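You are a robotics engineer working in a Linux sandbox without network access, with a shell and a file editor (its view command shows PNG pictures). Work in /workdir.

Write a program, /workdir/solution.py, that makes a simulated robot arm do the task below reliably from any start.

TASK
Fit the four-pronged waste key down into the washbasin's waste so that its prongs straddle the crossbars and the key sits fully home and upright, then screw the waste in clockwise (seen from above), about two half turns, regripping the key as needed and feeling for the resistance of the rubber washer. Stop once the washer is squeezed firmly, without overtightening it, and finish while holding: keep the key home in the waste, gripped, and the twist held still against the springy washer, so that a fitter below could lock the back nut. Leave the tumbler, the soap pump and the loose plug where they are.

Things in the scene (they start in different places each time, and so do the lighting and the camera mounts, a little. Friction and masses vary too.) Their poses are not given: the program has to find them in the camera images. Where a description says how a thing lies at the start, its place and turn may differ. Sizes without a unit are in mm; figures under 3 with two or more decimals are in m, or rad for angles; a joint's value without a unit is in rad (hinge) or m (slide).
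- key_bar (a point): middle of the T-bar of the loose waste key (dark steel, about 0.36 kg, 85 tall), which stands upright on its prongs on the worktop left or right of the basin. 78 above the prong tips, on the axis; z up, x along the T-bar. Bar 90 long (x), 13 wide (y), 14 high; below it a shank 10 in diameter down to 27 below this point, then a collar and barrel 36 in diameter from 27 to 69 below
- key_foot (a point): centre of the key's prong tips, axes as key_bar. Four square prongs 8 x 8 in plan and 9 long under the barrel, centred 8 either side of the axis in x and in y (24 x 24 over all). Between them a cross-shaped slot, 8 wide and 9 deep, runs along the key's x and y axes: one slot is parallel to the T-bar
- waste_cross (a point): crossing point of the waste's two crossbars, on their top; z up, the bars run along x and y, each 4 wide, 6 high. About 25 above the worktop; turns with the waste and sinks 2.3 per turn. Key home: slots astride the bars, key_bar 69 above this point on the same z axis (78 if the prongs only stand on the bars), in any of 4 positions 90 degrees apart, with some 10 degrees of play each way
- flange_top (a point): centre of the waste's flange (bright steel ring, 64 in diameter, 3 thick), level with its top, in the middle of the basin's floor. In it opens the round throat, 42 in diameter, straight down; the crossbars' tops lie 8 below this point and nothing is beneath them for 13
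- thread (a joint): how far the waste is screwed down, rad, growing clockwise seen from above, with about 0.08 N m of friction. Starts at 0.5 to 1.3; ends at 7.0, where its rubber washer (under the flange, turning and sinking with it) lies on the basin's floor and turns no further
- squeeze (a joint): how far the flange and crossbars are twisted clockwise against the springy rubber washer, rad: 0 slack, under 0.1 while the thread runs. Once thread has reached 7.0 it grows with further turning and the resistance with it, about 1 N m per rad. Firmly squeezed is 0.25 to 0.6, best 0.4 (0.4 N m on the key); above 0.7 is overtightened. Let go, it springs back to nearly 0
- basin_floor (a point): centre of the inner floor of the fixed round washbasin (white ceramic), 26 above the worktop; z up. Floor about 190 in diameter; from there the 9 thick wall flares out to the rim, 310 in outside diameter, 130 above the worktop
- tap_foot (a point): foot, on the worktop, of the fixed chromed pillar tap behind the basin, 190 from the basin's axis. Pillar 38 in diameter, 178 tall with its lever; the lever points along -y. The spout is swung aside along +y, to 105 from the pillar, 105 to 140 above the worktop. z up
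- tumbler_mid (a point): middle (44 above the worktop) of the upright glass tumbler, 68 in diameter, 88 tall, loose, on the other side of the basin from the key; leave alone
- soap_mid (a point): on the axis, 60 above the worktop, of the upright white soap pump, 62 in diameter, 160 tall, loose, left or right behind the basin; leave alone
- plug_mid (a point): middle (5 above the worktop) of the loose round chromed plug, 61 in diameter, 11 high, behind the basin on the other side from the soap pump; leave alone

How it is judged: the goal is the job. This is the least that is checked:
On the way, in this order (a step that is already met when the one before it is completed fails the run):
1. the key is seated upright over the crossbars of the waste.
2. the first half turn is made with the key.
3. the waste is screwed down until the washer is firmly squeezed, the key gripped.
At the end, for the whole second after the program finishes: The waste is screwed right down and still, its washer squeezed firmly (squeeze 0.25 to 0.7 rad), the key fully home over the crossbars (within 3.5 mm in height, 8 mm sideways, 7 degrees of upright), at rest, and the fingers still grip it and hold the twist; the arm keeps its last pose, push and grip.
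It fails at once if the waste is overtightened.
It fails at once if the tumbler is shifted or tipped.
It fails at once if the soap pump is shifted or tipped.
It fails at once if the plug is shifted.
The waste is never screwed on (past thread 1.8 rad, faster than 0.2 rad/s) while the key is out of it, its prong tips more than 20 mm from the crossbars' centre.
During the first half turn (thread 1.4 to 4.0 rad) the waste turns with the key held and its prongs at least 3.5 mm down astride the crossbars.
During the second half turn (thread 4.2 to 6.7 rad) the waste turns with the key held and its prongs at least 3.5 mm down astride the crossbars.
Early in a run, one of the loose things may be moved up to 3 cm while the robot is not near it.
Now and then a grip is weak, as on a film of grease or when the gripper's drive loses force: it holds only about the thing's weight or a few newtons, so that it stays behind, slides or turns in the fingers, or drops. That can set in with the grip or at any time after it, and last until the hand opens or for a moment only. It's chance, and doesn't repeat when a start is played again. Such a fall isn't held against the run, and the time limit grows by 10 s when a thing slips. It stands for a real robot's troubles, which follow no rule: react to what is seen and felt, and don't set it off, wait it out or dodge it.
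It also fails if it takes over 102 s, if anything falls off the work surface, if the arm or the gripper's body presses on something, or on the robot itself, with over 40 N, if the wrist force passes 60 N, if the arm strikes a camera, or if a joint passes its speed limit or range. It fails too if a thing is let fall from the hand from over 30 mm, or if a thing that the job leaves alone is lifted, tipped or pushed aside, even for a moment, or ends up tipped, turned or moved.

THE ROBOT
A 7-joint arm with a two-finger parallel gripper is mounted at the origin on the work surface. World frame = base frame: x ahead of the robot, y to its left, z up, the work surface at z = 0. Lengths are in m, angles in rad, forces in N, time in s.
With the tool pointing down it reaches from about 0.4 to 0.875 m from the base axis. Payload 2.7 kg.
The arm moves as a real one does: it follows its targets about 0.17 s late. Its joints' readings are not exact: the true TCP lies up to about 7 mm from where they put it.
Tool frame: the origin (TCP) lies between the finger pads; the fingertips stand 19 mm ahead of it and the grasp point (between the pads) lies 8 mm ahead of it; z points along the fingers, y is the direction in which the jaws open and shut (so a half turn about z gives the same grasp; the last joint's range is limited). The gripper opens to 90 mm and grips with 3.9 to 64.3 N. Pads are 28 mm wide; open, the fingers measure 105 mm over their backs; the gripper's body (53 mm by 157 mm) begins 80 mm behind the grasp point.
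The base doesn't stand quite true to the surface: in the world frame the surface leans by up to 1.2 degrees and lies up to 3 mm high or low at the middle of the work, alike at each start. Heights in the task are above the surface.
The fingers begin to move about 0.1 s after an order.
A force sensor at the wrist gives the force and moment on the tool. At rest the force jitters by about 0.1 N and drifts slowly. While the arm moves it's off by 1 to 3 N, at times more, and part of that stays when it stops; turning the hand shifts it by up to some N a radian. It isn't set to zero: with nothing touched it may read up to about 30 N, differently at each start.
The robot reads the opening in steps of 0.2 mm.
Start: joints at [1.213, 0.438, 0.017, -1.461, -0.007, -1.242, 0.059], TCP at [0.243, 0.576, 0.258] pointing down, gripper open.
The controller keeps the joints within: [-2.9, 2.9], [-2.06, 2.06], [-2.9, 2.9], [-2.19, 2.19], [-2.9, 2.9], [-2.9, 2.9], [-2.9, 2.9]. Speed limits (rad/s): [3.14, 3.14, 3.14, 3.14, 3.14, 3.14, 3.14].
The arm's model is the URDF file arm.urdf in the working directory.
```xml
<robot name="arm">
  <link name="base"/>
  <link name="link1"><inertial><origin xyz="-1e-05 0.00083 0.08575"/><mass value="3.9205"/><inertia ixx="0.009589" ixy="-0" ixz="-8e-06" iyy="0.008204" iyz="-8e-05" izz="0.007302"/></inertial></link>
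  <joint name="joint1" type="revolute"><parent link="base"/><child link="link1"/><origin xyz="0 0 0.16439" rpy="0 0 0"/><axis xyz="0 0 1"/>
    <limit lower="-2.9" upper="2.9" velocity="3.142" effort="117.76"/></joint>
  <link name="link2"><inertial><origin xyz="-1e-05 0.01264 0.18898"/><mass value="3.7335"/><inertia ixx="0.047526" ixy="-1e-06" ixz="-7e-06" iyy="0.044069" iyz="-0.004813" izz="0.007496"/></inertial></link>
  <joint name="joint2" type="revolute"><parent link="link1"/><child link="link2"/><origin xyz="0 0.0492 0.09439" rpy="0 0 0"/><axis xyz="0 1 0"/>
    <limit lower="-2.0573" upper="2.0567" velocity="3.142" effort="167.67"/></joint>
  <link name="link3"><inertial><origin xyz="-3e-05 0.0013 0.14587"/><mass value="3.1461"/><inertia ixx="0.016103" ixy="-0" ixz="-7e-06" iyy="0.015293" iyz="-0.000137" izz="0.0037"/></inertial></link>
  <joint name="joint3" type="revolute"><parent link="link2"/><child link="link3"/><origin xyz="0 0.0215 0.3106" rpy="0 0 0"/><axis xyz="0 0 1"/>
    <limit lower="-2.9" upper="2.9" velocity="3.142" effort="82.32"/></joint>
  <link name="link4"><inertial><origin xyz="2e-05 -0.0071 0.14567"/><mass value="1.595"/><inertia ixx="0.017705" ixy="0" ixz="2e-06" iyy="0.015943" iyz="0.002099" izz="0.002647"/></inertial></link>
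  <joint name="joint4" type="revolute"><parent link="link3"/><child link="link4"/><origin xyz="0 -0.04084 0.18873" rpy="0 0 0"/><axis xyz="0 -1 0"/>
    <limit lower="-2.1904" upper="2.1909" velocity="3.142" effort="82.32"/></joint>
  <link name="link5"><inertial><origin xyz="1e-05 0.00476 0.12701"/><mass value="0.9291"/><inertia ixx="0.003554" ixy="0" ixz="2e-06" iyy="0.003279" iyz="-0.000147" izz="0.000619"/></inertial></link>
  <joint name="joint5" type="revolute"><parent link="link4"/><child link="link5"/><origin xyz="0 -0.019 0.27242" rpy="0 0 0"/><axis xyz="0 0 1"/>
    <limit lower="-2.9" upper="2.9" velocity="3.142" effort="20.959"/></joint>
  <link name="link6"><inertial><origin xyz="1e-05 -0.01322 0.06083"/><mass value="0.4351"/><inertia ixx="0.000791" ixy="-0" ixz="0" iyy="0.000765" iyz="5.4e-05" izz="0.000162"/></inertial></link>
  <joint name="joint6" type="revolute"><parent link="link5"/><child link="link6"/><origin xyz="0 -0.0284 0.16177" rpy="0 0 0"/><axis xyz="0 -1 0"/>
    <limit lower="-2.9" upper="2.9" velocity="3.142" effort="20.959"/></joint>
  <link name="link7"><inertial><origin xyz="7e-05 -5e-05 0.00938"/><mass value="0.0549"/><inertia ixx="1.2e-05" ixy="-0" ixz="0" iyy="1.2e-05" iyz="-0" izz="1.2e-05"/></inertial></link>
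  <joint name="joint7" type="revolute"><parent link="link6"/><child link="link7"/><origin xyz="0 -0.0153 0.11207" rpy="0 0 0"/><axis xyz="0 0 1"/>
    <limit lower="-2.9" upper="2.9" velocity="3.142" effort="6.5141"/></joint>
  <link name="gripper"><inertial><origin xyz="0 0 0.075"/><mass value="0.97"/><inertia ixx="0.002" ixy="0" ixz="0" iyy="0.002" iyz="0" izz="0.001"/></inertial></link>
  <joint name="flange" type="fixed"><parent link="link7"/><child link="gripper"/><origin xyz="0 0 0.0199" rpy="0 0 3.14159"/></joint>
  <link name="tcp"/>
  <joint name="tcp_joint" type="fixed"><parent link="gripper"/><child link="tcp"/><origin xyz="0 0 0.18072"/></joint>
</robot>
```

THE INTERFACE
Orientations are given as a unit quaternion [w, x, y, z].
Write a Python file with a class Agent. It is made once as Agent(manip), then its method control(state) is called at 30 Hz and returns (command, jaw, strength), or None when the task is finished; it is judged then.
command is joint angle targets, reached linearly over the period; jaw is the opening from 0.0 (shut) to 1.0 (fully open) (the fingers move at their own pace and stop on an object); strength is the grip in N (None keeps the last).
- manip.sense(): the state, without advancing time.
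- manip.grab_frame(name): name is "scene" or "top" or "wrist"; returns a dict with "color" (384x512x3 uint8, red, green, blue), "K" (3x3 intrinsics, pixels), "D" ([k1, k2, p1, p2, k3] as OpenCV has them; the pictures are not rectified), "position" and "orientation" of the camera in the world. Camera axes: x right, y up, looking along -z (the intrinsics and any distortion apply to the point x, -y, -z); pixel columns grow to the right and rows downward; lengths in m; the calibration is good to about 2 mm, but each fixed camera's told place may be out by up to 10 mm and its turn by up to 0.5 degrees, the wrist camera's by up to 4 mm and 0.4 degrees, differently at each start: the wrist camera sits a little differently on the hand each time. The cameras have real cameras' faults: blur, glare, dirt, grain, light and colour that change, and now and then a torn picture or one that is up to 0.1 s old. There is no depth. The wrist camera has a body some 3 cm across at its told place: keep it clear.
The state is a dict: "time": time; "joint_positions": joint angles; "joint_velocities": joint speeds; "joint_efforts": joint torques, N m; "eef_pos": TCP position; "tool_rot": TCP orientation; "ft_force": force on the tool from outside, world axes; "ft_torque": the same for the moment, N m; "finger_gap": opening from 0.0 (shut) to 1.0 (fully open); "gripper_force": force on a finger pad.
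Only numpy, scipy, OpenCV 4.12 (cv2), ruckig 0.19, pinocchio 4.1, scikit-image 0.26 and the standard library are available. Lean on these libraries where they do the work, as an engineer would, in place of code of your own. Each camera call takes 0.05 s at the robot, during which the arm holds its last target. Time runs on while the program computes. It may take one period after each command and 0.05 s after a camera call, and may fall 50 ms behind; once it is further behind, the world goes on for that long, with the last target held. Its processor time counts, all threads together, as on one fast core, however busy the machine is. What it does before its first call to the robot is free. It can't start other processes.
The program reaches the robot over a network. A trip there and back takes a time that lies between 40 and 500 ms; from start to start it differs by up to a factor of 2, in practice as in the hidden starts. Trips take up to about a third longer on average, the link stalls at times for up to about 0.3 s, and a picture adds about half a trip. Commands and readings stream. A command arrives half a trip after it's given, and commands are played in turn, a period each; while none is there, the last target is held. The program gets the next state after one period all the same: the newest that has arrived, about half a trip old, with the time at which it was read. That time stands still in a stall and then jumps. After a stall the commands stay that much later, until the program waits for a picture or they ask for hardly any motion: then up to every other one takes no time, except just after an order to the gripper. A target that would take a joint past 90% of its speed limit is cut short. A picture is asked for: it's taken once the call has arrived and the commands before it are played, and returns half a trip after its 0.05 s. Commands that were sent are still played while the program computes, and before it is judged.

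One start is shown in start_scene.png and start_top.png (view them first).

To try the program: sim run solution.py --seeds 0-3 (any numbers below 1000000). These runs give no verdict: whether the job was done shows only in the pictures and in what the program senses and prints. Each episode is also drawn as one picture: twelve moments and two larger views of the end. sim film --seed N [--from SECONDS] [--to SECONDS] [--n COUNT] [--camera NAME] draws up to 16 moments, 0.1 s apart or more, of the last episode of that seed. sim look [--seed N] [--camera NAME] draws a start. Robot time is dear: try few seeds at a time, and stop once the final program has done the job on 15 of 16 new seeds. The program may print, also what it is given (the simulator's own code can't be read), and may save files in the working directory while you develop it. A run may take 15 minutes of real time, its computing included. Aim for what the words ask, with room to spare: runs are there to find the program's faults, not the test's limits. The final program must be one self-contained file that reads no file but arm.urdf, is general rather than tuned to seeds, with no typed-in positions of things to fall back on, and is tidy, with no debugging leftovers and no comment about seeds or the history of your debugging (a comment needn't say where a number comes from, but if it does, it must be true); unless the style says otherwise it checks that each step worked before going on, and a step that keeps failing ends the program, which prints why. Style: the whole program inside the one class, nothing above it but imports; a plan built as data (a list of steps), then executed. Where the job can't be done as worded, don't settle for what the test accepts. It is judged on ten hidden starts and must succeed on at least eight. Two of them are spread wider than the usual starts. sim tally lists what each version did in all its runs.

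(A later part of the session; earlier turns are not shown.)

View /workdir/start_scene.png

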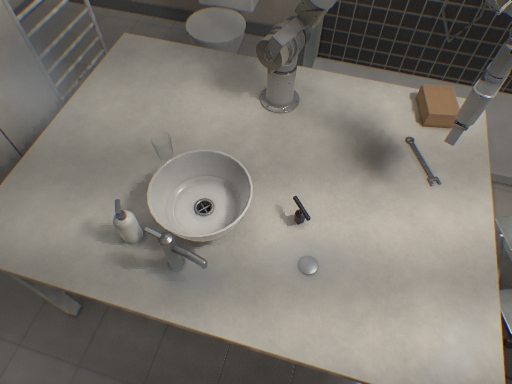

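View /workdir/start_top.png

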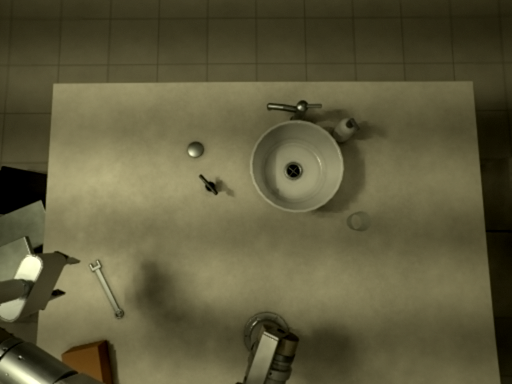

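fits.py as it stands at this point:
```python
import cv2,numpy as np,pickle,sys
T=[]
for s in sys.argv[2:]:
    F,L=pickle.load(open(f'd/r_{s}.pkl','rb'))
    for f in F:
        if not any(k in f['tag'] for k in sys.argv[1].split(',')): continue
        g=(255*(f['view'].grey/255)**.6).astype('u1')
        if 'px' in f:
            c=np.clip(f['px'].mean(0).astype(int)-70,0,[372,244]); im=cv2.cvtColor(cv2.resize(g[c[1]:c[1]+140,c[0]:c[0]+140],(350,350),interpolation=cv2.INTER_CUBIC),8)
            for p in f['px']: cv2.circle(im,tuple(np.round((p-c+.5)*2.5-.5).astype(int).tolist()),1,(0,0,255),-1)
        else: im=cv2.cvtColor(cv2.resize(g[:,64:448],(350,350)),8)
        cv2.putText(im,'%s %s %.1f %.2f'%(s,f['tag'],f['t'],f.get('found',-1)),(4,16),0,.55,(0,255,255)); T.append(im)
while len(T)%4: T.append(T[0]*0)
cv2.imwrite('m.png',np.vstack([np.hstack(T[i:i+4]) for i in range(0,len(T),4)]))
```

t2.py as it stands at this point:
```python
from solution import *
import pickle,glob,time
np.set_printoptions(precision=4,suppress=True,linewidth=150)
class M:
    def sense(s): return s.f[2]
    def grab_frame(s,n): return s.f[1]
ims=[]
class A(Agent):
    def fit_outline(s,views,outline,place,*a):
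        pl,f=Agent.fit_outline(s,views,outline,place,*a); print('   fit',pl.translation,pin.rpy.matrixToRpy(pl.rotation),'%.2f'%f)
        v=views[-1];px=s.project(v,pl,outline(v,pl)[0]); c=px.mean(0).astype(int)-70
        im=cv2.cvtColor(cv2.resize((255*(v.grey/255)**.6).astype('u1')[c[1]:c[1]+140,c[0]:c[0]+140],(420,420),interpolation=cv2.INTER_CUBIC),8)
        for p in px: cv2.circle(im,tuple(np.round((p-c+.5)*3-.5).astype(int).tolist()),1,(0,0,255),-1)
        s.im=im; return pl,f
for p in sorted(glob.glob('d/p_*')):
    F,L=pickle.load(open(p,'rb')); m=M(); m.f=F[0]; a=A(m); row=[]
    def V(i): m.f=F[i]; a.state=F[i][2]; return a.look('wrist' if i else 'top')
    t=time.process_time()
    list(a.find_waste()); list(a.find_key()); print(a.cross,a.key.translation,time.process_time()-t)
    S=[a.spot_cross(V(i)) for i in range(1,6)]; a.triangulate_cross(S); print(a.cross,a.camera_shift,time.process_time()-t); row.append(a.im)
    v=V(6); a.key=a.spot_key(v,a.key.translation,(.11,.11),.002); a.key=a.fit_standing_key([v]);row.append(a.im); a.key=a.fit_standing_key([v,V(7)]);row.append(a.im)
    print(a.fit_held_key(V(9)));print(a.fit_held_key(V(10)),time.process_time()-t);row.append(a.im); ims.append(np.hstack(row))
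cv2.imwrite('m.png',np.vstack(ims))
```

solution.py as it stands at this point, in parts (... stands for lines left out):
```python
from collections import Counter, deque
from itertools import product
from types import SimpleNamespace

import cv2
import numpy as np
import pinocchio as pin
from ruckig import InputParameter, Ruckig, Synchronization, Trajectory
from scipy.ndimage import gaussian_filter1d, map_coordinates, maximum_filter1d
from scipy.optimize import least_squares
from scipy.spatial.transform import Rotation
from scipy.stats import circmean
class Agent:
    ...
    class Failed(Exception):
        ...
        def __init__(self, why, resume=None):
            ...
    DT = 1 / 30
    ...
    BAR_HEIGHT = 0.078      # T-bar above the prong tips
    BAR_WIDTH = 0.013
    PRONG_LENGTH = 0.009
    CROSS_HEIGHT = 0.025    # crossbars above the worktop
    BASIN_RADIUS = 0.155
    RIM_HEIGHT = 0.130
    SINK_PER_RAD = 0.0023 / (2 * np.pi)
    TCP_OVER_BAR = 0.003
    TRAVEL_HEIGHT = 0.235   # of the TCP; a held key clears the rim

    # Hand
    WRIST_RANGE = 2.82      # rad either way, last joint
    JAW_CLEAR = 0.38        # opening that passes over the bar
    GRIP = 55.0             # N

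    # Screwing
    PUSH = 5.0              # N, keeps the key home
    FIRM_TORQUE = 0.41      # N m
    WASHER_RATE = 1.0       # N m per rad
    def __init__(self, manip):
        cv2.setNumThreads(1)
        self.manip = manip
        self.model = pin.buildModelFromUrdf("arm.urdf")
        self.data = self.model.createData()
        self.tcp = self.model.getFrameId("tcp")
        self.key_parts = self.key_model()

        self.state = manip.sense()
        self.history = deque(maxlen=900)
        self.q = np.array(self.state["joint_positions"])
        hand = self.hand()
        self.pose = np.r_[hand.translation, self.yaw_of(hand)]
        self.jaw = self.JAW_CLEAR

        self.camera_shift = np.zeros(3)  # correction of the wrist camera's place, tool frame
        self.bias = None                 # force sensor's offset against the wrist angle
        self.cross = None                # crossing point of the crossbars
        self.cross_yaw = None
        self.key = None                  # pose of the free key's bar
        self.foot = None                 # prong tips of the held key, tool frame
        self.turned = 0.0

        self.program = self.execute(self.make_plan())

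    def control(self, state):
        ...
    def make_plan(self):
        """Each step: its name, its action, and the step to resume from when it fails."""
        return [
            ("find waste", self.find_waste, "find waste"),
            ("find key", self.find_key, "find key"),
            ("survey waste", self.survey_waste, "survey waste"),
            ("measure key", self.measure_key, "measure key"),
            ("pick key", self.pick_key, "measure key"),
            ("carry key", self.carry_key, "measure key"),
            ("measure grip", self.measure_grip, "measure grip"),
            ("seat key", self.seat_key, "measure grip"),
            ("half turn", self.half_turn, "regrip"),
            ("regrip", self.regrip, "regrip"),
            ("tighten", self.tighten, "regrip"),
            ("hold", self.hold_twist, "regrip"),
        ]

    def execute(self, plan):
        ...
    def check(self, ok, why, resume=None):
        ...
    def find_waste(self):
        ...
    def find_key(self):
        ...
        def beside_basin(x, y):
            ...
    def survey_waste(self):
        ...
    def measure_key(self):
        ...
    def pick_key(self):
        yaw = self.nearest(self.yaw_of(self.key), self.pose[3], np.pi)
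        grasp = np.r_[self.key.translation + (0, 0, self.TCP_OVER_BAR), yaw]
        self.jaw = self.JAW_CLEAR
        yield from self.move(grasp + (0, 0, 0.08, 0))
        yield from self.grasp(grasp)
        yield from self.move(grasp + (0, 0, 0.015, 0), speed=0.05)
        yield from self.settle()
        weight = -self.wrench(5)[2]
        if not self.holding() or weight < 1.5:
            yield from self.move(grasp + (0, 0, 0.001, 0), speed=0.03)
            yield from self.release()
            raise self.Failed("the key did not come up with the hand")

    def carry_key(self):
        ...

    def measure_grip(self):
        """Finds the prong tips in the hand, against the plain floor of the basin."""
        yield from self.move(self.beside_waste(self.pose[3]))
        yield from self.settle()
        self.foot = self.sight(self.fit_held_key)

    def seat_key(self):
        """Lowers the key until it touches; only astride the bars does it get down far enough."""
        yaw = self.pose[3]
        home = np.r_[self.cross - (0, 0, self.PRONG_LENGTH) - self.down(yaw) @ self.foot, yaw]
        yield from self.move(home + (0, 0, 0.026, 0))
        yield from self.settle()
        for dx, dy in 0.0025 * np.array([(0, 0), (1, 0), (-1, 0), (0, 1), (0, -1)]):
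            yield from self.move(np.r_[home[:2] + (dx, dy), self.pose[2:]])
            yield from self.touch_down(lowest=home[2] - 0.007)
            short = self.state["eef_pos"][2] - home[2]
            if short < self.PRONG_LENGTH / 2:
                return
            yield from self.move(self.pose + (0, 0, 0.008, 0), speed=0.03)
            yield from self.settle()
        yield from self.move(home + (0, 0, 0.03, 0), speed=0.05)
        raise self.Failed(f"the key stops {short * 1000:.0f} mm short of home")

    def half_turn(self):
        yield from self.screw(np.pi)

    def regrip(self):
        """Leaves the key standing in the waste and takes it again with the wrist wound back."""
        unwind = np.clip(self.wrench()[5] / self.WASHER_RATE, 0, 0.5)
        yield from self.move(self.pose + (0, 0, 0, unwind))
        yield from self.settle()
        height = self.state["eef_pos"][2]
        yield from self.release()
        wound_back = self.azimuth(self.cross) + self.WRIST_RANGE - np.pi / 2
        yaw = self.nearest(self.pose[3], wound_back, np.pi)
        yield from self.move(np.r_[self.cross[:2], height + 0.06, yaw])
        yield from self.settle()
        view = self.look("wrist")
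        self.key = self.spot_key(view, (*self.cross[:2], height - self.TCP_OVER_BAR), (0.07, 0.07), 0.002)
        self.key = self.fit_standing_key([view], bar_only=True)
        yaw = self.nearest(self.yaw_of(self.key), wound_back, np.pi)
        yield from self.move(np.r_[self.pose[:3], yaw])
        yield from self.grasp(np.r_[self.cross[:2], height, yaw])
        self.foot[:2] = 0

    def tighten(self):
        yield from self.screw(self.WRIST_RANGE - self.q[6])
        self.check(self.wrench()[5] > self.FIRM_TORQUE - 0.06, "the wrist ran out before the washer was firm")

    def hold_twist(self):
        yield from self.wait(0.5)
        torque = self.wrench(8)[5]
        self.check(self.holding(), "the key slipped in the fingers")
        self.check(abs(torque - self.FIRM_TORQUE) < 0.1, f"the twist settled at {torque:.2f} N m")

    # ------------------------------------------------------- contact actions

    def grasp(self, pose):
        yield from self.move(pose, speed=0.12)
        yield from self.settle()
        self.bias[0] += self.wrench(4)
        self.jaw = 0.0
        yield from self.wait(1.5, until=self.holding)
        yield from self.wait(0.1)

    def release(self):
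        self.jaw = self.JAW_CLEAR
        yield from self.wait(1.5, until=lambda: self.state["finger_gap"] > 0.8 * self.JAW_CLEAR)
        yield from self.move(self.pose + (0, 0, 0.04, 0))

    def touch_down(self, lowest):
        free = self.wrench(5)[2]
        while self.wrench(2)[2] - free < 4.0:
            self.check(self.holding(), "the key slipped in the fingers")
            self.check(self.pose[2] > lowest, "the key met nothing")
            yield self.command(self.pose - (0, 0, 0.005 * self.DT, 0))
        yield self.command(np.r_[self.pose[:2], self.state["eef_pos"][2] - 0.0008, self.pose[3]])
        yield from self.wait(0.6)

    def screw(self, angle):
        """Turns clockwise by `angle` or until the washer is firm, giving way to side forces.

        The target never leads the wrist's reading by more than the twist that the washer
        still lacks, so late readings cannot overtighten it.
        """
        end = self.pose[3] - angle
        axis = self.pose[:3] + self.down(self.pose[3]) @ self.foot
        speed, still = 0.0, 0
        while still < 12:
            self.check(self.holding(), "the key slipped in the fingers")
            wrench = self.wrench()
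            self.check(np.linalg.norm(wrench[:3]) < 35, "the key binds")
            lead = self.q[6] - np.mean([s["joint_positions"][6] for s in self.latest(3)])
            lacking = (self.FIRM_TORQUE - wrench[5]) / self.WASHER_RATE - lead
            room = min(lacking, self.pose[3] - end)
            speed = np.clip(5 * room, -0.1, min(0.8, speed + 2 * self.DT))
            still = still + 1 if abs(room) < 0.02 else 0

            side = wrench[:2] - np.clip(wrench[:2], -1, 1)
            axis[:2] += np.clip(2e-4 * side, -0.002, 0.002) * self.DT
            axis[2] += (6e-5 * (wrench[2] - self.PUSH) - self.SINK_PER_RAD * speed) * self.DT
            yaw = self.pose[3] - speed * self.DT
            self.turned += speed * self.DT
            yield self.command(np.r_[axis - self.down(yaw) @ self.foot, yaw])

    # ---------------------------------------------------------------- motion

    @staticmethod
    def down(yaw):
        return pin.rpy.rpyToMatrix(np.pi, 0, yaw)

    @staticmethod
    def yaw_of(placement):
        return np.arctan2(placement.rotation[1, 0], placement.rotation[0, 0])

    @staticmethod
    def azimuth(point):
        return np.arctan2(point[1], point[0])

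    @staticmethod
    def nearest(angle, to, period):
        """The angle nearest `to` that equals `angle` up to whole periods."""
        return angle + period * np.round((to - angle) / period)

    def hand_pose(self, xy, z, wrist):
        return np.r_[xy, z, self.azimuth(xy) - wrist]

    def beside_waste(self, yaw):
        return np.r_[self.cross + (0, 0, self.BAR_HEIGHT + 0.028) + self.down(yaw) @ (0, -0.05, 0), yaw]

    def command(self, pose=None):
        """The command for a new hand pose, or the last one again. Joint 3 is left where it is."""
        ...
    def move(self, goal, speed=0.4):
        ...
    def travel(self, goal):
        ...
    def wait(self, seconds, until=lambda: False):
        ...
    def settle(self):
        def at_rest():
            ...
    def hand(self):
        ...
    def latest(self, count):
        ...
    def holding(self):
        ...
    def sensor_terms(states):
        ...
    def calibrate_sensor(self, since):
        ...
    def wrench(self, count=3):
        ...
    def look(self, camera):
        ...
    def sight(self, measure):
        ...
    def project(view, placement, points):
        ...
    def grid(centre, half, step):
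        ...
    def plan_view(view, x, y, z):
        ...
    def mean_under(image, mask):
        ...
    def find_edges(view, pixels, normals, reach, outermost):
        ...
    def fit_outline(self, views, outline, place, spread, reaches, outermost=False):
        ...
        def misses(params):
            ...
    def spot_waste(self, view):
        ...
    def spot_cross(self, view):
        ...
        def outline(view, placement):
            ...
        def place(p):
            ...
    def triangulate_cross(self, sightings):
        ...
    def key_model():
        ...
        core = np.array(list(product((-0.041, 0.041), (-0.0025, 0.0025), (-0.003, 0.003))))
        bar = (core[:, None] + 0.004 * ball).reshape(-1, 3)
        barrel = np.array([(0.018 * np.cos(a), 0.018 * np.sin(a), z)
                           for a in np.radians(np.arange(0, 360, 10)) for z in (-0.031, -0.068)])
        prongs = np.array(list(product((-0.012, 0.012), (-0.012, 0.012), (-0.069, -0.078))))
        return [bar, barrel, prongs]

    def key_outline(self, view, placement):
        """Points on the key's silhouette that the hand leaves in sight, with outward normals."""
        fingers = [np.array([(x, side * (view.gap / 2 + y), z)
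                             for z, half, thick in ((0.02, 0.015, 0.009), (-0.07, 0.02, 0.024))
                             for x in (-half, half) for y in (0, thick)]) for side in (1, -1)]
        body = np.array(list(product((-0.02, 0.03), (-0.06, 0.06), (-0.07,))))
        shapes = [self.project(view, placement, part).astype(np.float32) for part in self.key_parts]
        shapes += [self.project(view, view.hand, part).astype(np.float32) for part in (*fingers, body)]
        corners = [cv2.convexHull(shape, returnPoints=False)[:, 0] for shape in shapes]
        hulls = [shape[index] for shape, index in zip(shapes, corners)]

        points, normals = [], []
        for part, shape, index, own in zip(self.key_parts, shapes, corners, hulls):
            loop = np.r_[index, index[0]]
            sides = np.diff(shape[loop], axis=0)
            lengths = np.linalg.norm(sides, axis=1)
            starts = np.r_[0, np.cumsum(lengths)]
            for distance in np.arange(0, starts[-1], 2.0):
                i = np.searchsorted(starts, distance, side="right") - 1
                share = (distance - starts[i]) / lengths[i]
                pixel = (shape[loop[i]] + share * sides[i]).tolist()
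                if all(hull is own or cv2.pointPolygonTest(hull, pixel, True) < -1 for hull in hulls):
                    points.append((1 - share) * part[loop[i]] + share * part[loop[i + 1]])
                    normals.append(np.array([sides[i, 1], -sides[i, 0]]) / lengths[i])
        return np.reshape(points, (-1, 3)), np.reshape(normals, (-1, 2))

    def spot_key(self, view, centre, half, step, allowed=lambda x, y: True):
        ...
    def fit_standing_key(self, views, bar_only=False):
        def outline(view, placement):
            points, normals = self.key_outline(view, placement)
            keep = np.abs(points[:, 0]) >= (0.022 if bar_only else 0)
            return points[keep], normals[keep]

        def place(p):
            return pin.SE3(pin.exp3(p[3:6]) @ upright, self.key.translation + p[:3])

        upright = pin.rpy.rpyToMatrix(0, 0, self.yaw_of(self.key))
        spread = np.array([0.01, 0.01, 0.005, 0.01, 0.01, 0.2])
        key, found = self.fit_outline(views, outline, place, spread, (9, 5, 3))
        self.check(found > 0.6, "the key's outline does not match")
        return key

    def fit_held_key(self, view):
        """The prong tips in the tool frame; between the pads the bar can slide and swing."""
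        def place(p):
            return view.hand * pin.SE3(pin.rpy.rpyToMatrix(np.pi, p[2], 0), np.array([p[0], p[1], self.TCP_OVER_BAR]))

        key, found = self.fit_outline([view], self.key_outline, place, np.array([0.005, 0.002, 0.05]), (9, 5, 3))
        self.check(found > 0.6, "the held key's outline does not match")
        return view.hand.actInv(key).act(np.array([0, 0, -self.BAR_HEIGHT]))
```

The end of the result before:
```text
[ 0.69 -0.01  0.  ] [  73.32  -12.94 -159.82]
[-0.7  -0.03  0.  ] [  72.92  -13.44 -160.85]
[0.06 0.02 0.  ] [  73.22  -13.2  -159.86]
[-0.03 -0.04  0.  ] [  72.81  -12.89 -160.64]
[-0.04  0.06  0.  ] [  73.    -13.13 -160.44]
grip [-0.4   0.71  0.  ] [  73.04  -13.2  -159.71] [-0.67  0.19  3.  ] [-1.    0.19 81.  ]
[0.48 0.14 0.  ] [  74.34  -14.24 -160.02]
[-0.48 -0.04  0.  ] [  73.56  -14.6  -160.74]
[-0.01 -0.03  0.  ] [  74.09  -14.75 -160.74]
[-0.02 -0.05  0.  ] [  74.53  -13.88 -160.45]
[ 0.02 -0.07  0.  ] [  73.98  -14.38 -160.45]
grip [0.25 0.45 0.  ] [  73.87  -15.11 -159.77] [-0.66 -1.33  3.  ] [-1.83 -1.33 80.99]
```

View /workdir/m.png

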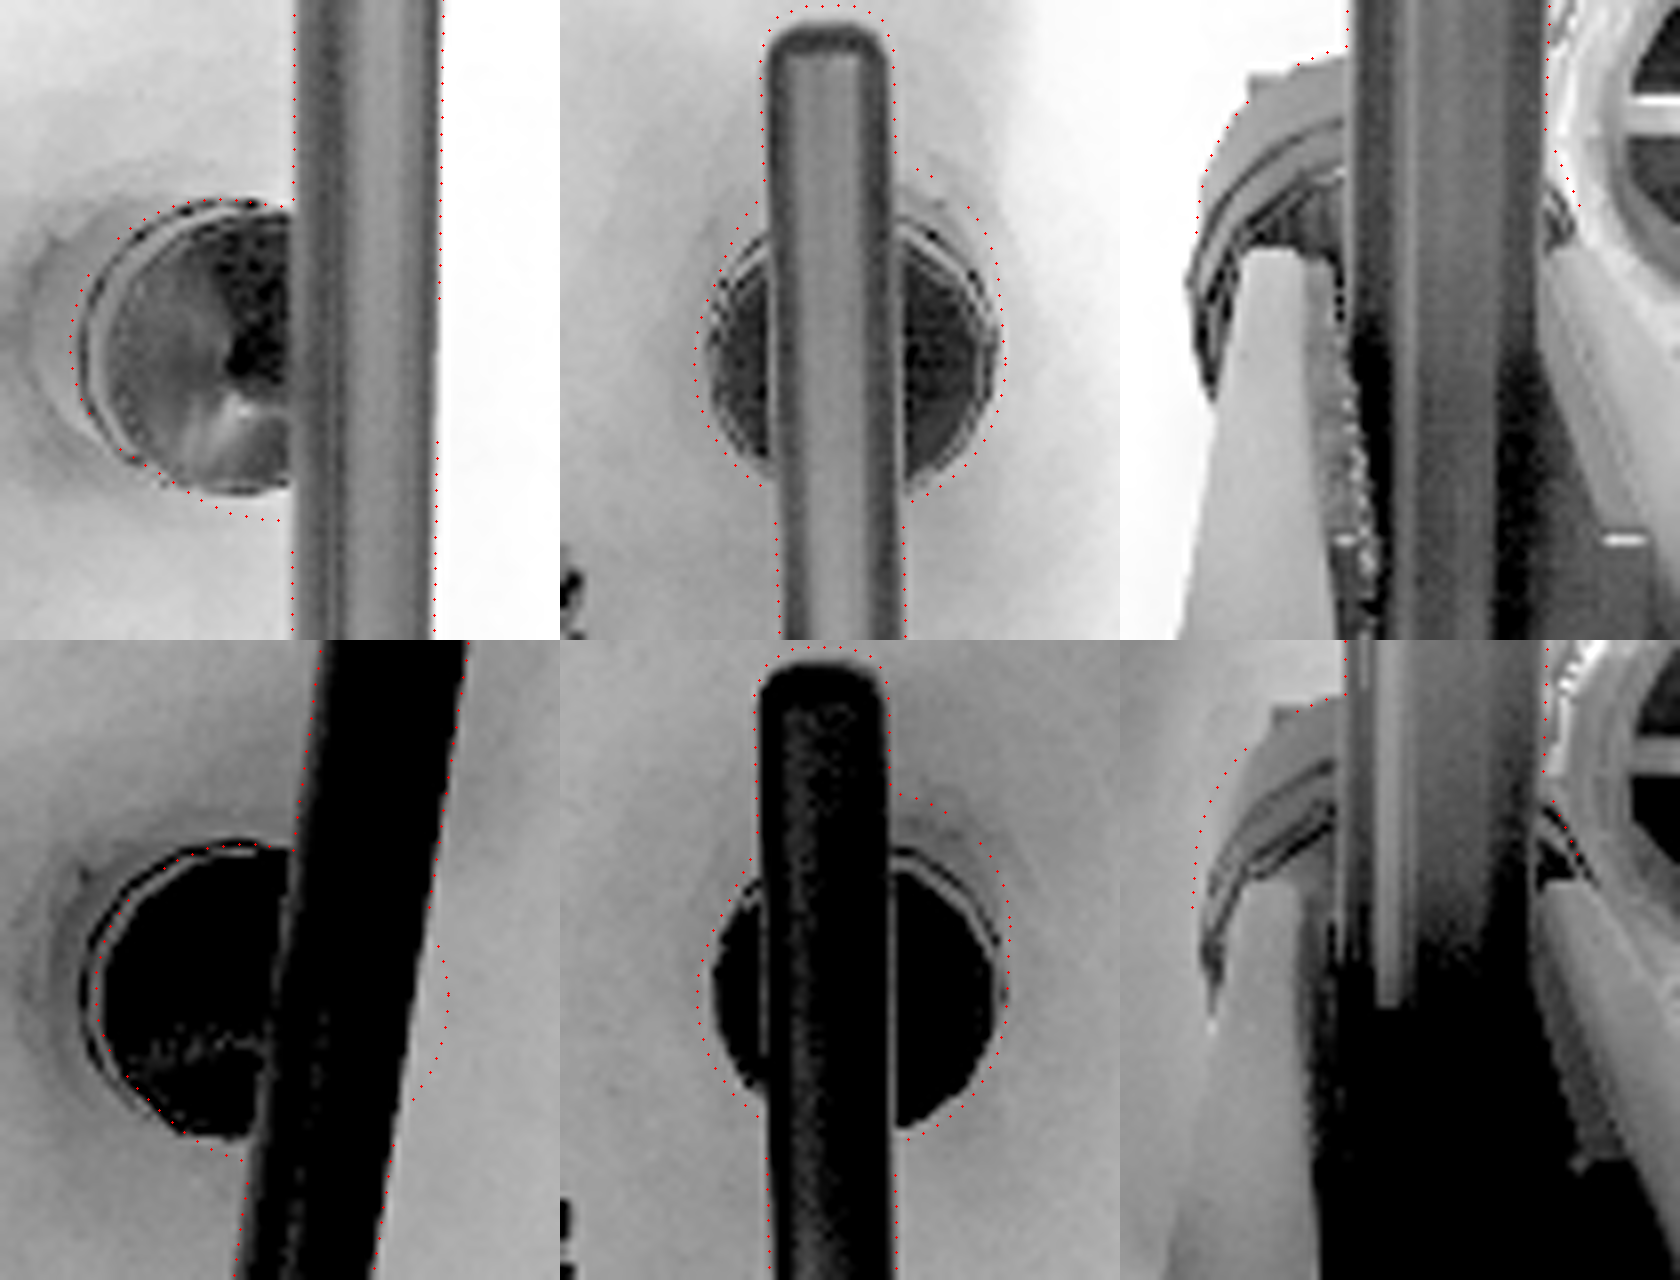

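```bash
cd /workdir; cat > ed.py <<'E'
import re
s=open('solution.py').read()
def rep(a,b):
    global s
    assert s.count(a)==1,(s.count(a),a)
    s=s.replace(a,b); open('solution.py','w').write(s)
def fn(name,new):
    global s
    m=re.search(r'(    @staticmethod\n)?    def %s\(.*?(?=\n    (def |@|# ---)|\Z)'%name,s,re.S)
    s=s[:m.start()]+new.strip('\n')+'\n'+s[m.end():]; open('solution.py','w').write(s)
E
python3 - <<'E'
from ed import *
rep("        self.key_parts = self.key_model()\n","        self.shape = self.key_model()\n")
rep("        self.jaw = self.JAW_CLEAR\n\n        self.camera","        self.jaw = self.JAW_CLEAR\n\n        self.mount = hand.actInv(self.camera_placement(manip.grab_frame(\"wrist\")))\n        self.camera")
rep("        self.turned = 0.0\n","        self.home_height = None          # of the TCP while it holds the key home\n        self.turned = 0.0\n")
fn('look','''
    @staticmethod
    def camera_placement(frame):
        """The camera's told placement, with OpenCV's axes."""
        rotation = Rotation.from_quat(frame["orientation"], scalar_first=True).as_matrix()
        return pin.SE3(rotation * (1, -1, -1), np.array(frame["position"]))

    def look(self, name):
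        frame = self.manip.grab_frame(name)
        camera = self.camera_placement(frame)
        view = SimpleNamespace(grey=frame["color"].astype(np.float32).mean(axis=2), K=frame["K"], D=frame["D"],
                               origin=camera.translation.copy(), axes=camera.rotation.copy())
        if name == "wrist":
            view.hand, view.gap = camera * self.mount.inverse(), self.gap()
            view.origin += view.hand.rotation @ self.camera_shift
        return view
''')
fn('holding','''
    def gap(self):
        return self.state["finger_gap"] * self.JAW_SPAN

    def holding(self):
        """Whether the pads lie flat on the bar."""
        return abs(self.gap() - self.BAR_WIDTH) < 0.0012

    def holding_firmly(self):
        return self.holding() and self.state["gripper_force"] > self.GRIP / 2
''')
rep("    JAW_CLEAR","    JAW_SPAN = 0.090\n    JAW_CLEAR")
rep("until=self.holding)","until=self.holding_firmly)")
rep("if not self.holding() or weight","if not self.holding_firmly() or weight")
rep("WRIST_RANGE = 2.82","WRIST_RANGE = 2.85")
fn('azimuth','''
    @staticmethod
    def azimuth(point):
        """The hand's yaw over a point with the last joint at zero; the arm's plane misses the base axis."""
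        return np.arctan2(point[1], point[0]) + 0.033 / np.hypot(point[0], point[1])
''')
fn('key_model','''
    @staticmethod
    def key_model():
        """Corner points of the key's convex parts, about the middle of its bar."""
        def cylinder(radius, *heights):
            angles = np.radians(np.arange(0, 360, 10))
            return np.array([(radius * np.cos(a), radius * np.sin(a), z) for a in angles for z in heights])

        ball = np.array([np.divide(p, np.linalg.norm(p)) for p in product((-1, 0, 1), repeat=3) if any(p)])
        core = np.array(list(product((-0.0405, 0.0405), (-0.002, 0.002), (-0.0025, 0.0025))))
        return SimpleNamespace(
            bar=(core[:, None] + 0.0045 * ball).reshape(-1, 3),
            collar=cylinder(0.0175, -0.033, -0.039),
            barrel=cylinder(0.0175, -0.033, -0.068),
            prongs=np.array(list(product((-0.012, 0.012), (-0.012, 0.012), (-0.069, -0.078)))))
''')
rep("def key_outline(self, view, placement):","def key_outline(self, parts, view, placement):")
rep("for part in self.key_parts]","for part in parts]")
rep("zip(self.key_parts,","zip(parts,")
rep("from itertools","from functools import partial\nfrom itertools")
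rep("self.key_outline(view, placement)\n","self.key_outline([self.shape.bar, self.shape.collar], view, placement)\n")
rep("0.005, 0.01, 0.01, 0.2]","0.005, 0.004, 0.004, 0.2]")
fn('fit_held_key','''
    def fit_held_key(self, view):
        """The prong tips in the tool frame: the pads centre the key, but it can slide and swing along them."""
        def place(p):
            rotation = pin.rpy.rpyToMatrix(np.pi + p[2], p[3], 0)
            return view.hand * pin.SE3(rotation, np.array([p[0], p[1], self.TCP_OVER_BAR]))

        outline = partial(self.key_outline, [self.shape.bar, self.shape.barrel, self.shape.prongs])
        key, found = self.fit_outline([view], outline, place, (0.005, 0.002, 0.004, 0.05), (9, 5, 3), outermost=True)
        self.check(found > 0.6, "the held key's outline does not match")
        return view.hand.actInv(key).act(np.array([0, 0, -self.BAR_HEIGHT])) * (1, 0, 1)
''')
rep("(0, -0.05, 0), yaw]","(0, -0.055, 0), yaw]")
fn('seat_key','''
    def seat_key(self):
        """Lowers the key until it stops; only astride the bars does it get down far enough."""
        yaw = self.pose[3]
        home = self.cross - (0, 0, self.PRONG_LENGTH) - self.down(yaw) @ self.foot
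        height = home[2] + 0.024
        for offset in 0.0025 * np.array([(0, 0), (1, 0), (-1, 0), (0, 1), (0, -1)]):
            yield from self.move(np.r_[home[:2] + self.down(yaw)[:2, :2] @ offset, height, yaw])
            yield from self.wait(0.3)
            yield from self.touch_down(lowest=home[2] - 0.008)
            self.home_height = self.state["eef_pos"][2]
            short = self.home_height - home[2]
            if short < self.PRONG_LENGTH / 2:
                return
            height = self.home_height + 0.007
            yield from self.move(np.r_[self.pose[:2], height, yaw], speed=0.03)
        yield from self.move(np.r_[home + (0, 0, 0.03), yaw], speed=0.05)
        raise self.Failed(f"the key stops {short * 1000:.0f} mm short of home")
''')
fn('touch_down','''
    def touch_down(self, lowest):
        """Lowers the held key until something bears it and goes on bearing it."""
        while True:
            while self.wrench(2)[2] < 1.5:
                self.check(self.holding(), "the key slipped in the fingers")
                self.check(self.pose[2] > lowest, "the key met nothing")
                yield self.command(self.pose - (0, 0, 0.006 * self.DT, 0))
            yield self.command(np.r_[self.pose[:2], self.state["eef_pos"][2] - 0.0005, self.pose[3]])
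            yield from self.wait(0.6)
            if self.wrench()[2] > 0:
                return
''')
fn('regrip','''
    def regrip(self):
        """Leaves the key standing in the waste and takes it again with the wrist wound back."""
        if self.jaw == 0:
            yield from self.move(self.pose + (0, 0, 0, np.clip(self.wrench()[5] / self.WASHER_RATE, 0, 0.5)))
            yield from self.wait(0.2)
            yield from self.release()
        self.jaw = 0.7
        bar = np.r_[self.cross[:2], self.home_height - self.TCP_OVER_BAR]
        wound_back = self.azimuth(self.cross) + self.WRIST_RANGE - np.pi / 2
        yaw = min(self.nearest(self.pose[3], wound_back + 0.2, np.pi), wound_back + np.pi / 2)
        yield from self.move(np.r_[bar - self.down(yaw) @ (0.03, 0, 0.08), yaw])
        yield from self.settle()

        def measure(view):
            self.key = self.spot_key(view, bar, (0.08, 0.08), 0.002, lambda x, y: np.hypot(x - bar[0], y - bar[1]) < 0.008)
            return self.fit_standing_key([view], bar_only=True)

        self.key = self.sight(measure)
        yaw = min(self.nearest(self.yaw_of(self.key), wound_back + 0.2, np.pi), wound_back + np.pi / 2)
        self.jaw = self.JAW_CLEAR
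        yield from self.move(np.r_[bar + (0, 0, 0.04), yaw])
        yield from self.grasp(np.r_[bar[:2], self.home_height, yaw])
        self.check(self.holding_firmly(), "the grip on the key is not firm")
        self.foot[:2] = 0
''')
rep("            self.turned += speed * self.DT\n","            self.turned += speed * self.DT\n            self.home_height -= self.SINK_PER_RAD * speed * self.DT\n")
rep("np.clip(5 * room","np.clip(8 * room")
rep("still < 12","still < 6")
E
python3 - <<'E'
from solution import *
import pickle
for s in (0,11):
    F,L=pickle.load(open(f'd/r_{s}.pkl','rb')); f0=pickle.load(open('d/start_9152.pkl','rb'))
    a=Agent(SimpleNamespace(sense=lambda:f0['st'],grab_frame=lambda n:f0[n]))
    print([a.fit_held_key(f['view']) for f in F if f['tag']=='measure grip'])
for xy in [(.43,0),(.65,.1)]:
    list(a.move(a.hand_pose(xy,.11,0))); print(a.q)
E
sed -i "s/def grab_frame(s,n): return s.f\[1\]/def grab_frame(s,n): return s.f[1]/; s/m.f=F\[0\]; a=A(m)/m.f=F[9]; a=A(m); m.f=F[0]/; s/place,\*a)/place,*a,**k)/g" t2.py; python3 t2.py | grep -v '0.025 \]'
```

View /workdir/m.png

```text
[array([-0.00077335, -0.        ,  0.08099776])]
[array([-0.00179848, -0.        ,  0.08098435])]
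[ 0.06216178  0.26608438  0.01655297 -2.12519865 -0.00638296 -0.75035454
  0.00605926]
[ 0.19165161  0.62810723  0.01655297 -1.52716959 -0.01166179 -0.98641226
  0.00865402]
[ 0.45  -0.009  0.025] [0.334 0.387 0.078] 0.47371149200000007
[ 0.4624 -0.0106  0.0248] [ 0.0038 -0.0021  0.    ] 1.184050366
   fit [0.3398 0.4136 0.0834] [-0.0063 -0.0033  1.3343] 0.98
   fit [0.34   0.413  0.0794] [-0.0141 -0.011   1.3342] 0.92
   fit [0.3418 0.4133 0.0811] [ 0.0077 -0.084   1.3972] 0.87
[ 0.0099 -0.      0.0807]
   fit [0.3419 0.4139 0.2365] [-0.0078  0.0193  1.3965] 0.97
[ 0.0029 -0.      0.081 ] 1.463633678
[ 0.537 -0.024  0.025] [0.364 0.291 0.078] 0.4563224339999996
[ 0.5373 -0.0439  0.0331] [-0.0008  0.001   0.    ] 1.1423365939999996
   fit [0.3896 0.2828 0.0875] [-0.0233  0.0417  2.8649] 0.99
   fit [0.3893 0.2826 0.0837] [-0.0246  0.0475  2.8638] 0.92
   fit [0.3885 0.2824 0.0812] [ 0.0081 -0.011  -0.3494] 0.89
[-0.0027  0.      0.081 ]
   fit [0.388  0.2826 0.2366] [ 0.0086  0.0038 -0.3486] 1.00
[-0.0038  0.      0.081 ] 1.4189121759999996
[0.597 0.066 0.025] [ 0.475 -0.231  0.078] 0.4467984620000003
[0.5967 0.0699 0.0308] [ 0.0027 -0.0009  0.    ] 1.1426139290000004
   fit [ 0.49   -0.255   0.0855] [-0.0165 -0.0006  1.4279] 0.98
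   fit [ 0.4899 -0.2551  0.0839] [-0.0229  0.0063  1.4274] 0.94
   fit [ 0.4881 -0.2544  0.0811] [ 0.0128  0.0227 -1.7455] 1.00
[ 0.0005 -0.      0.081 ]
   fit [ 0.4878 -0.2541  0.2365] [ 0.0133  0.0241 -1.7452] 1.00
[ 0.0004 -0.      0.081 ] 1.426782857
```

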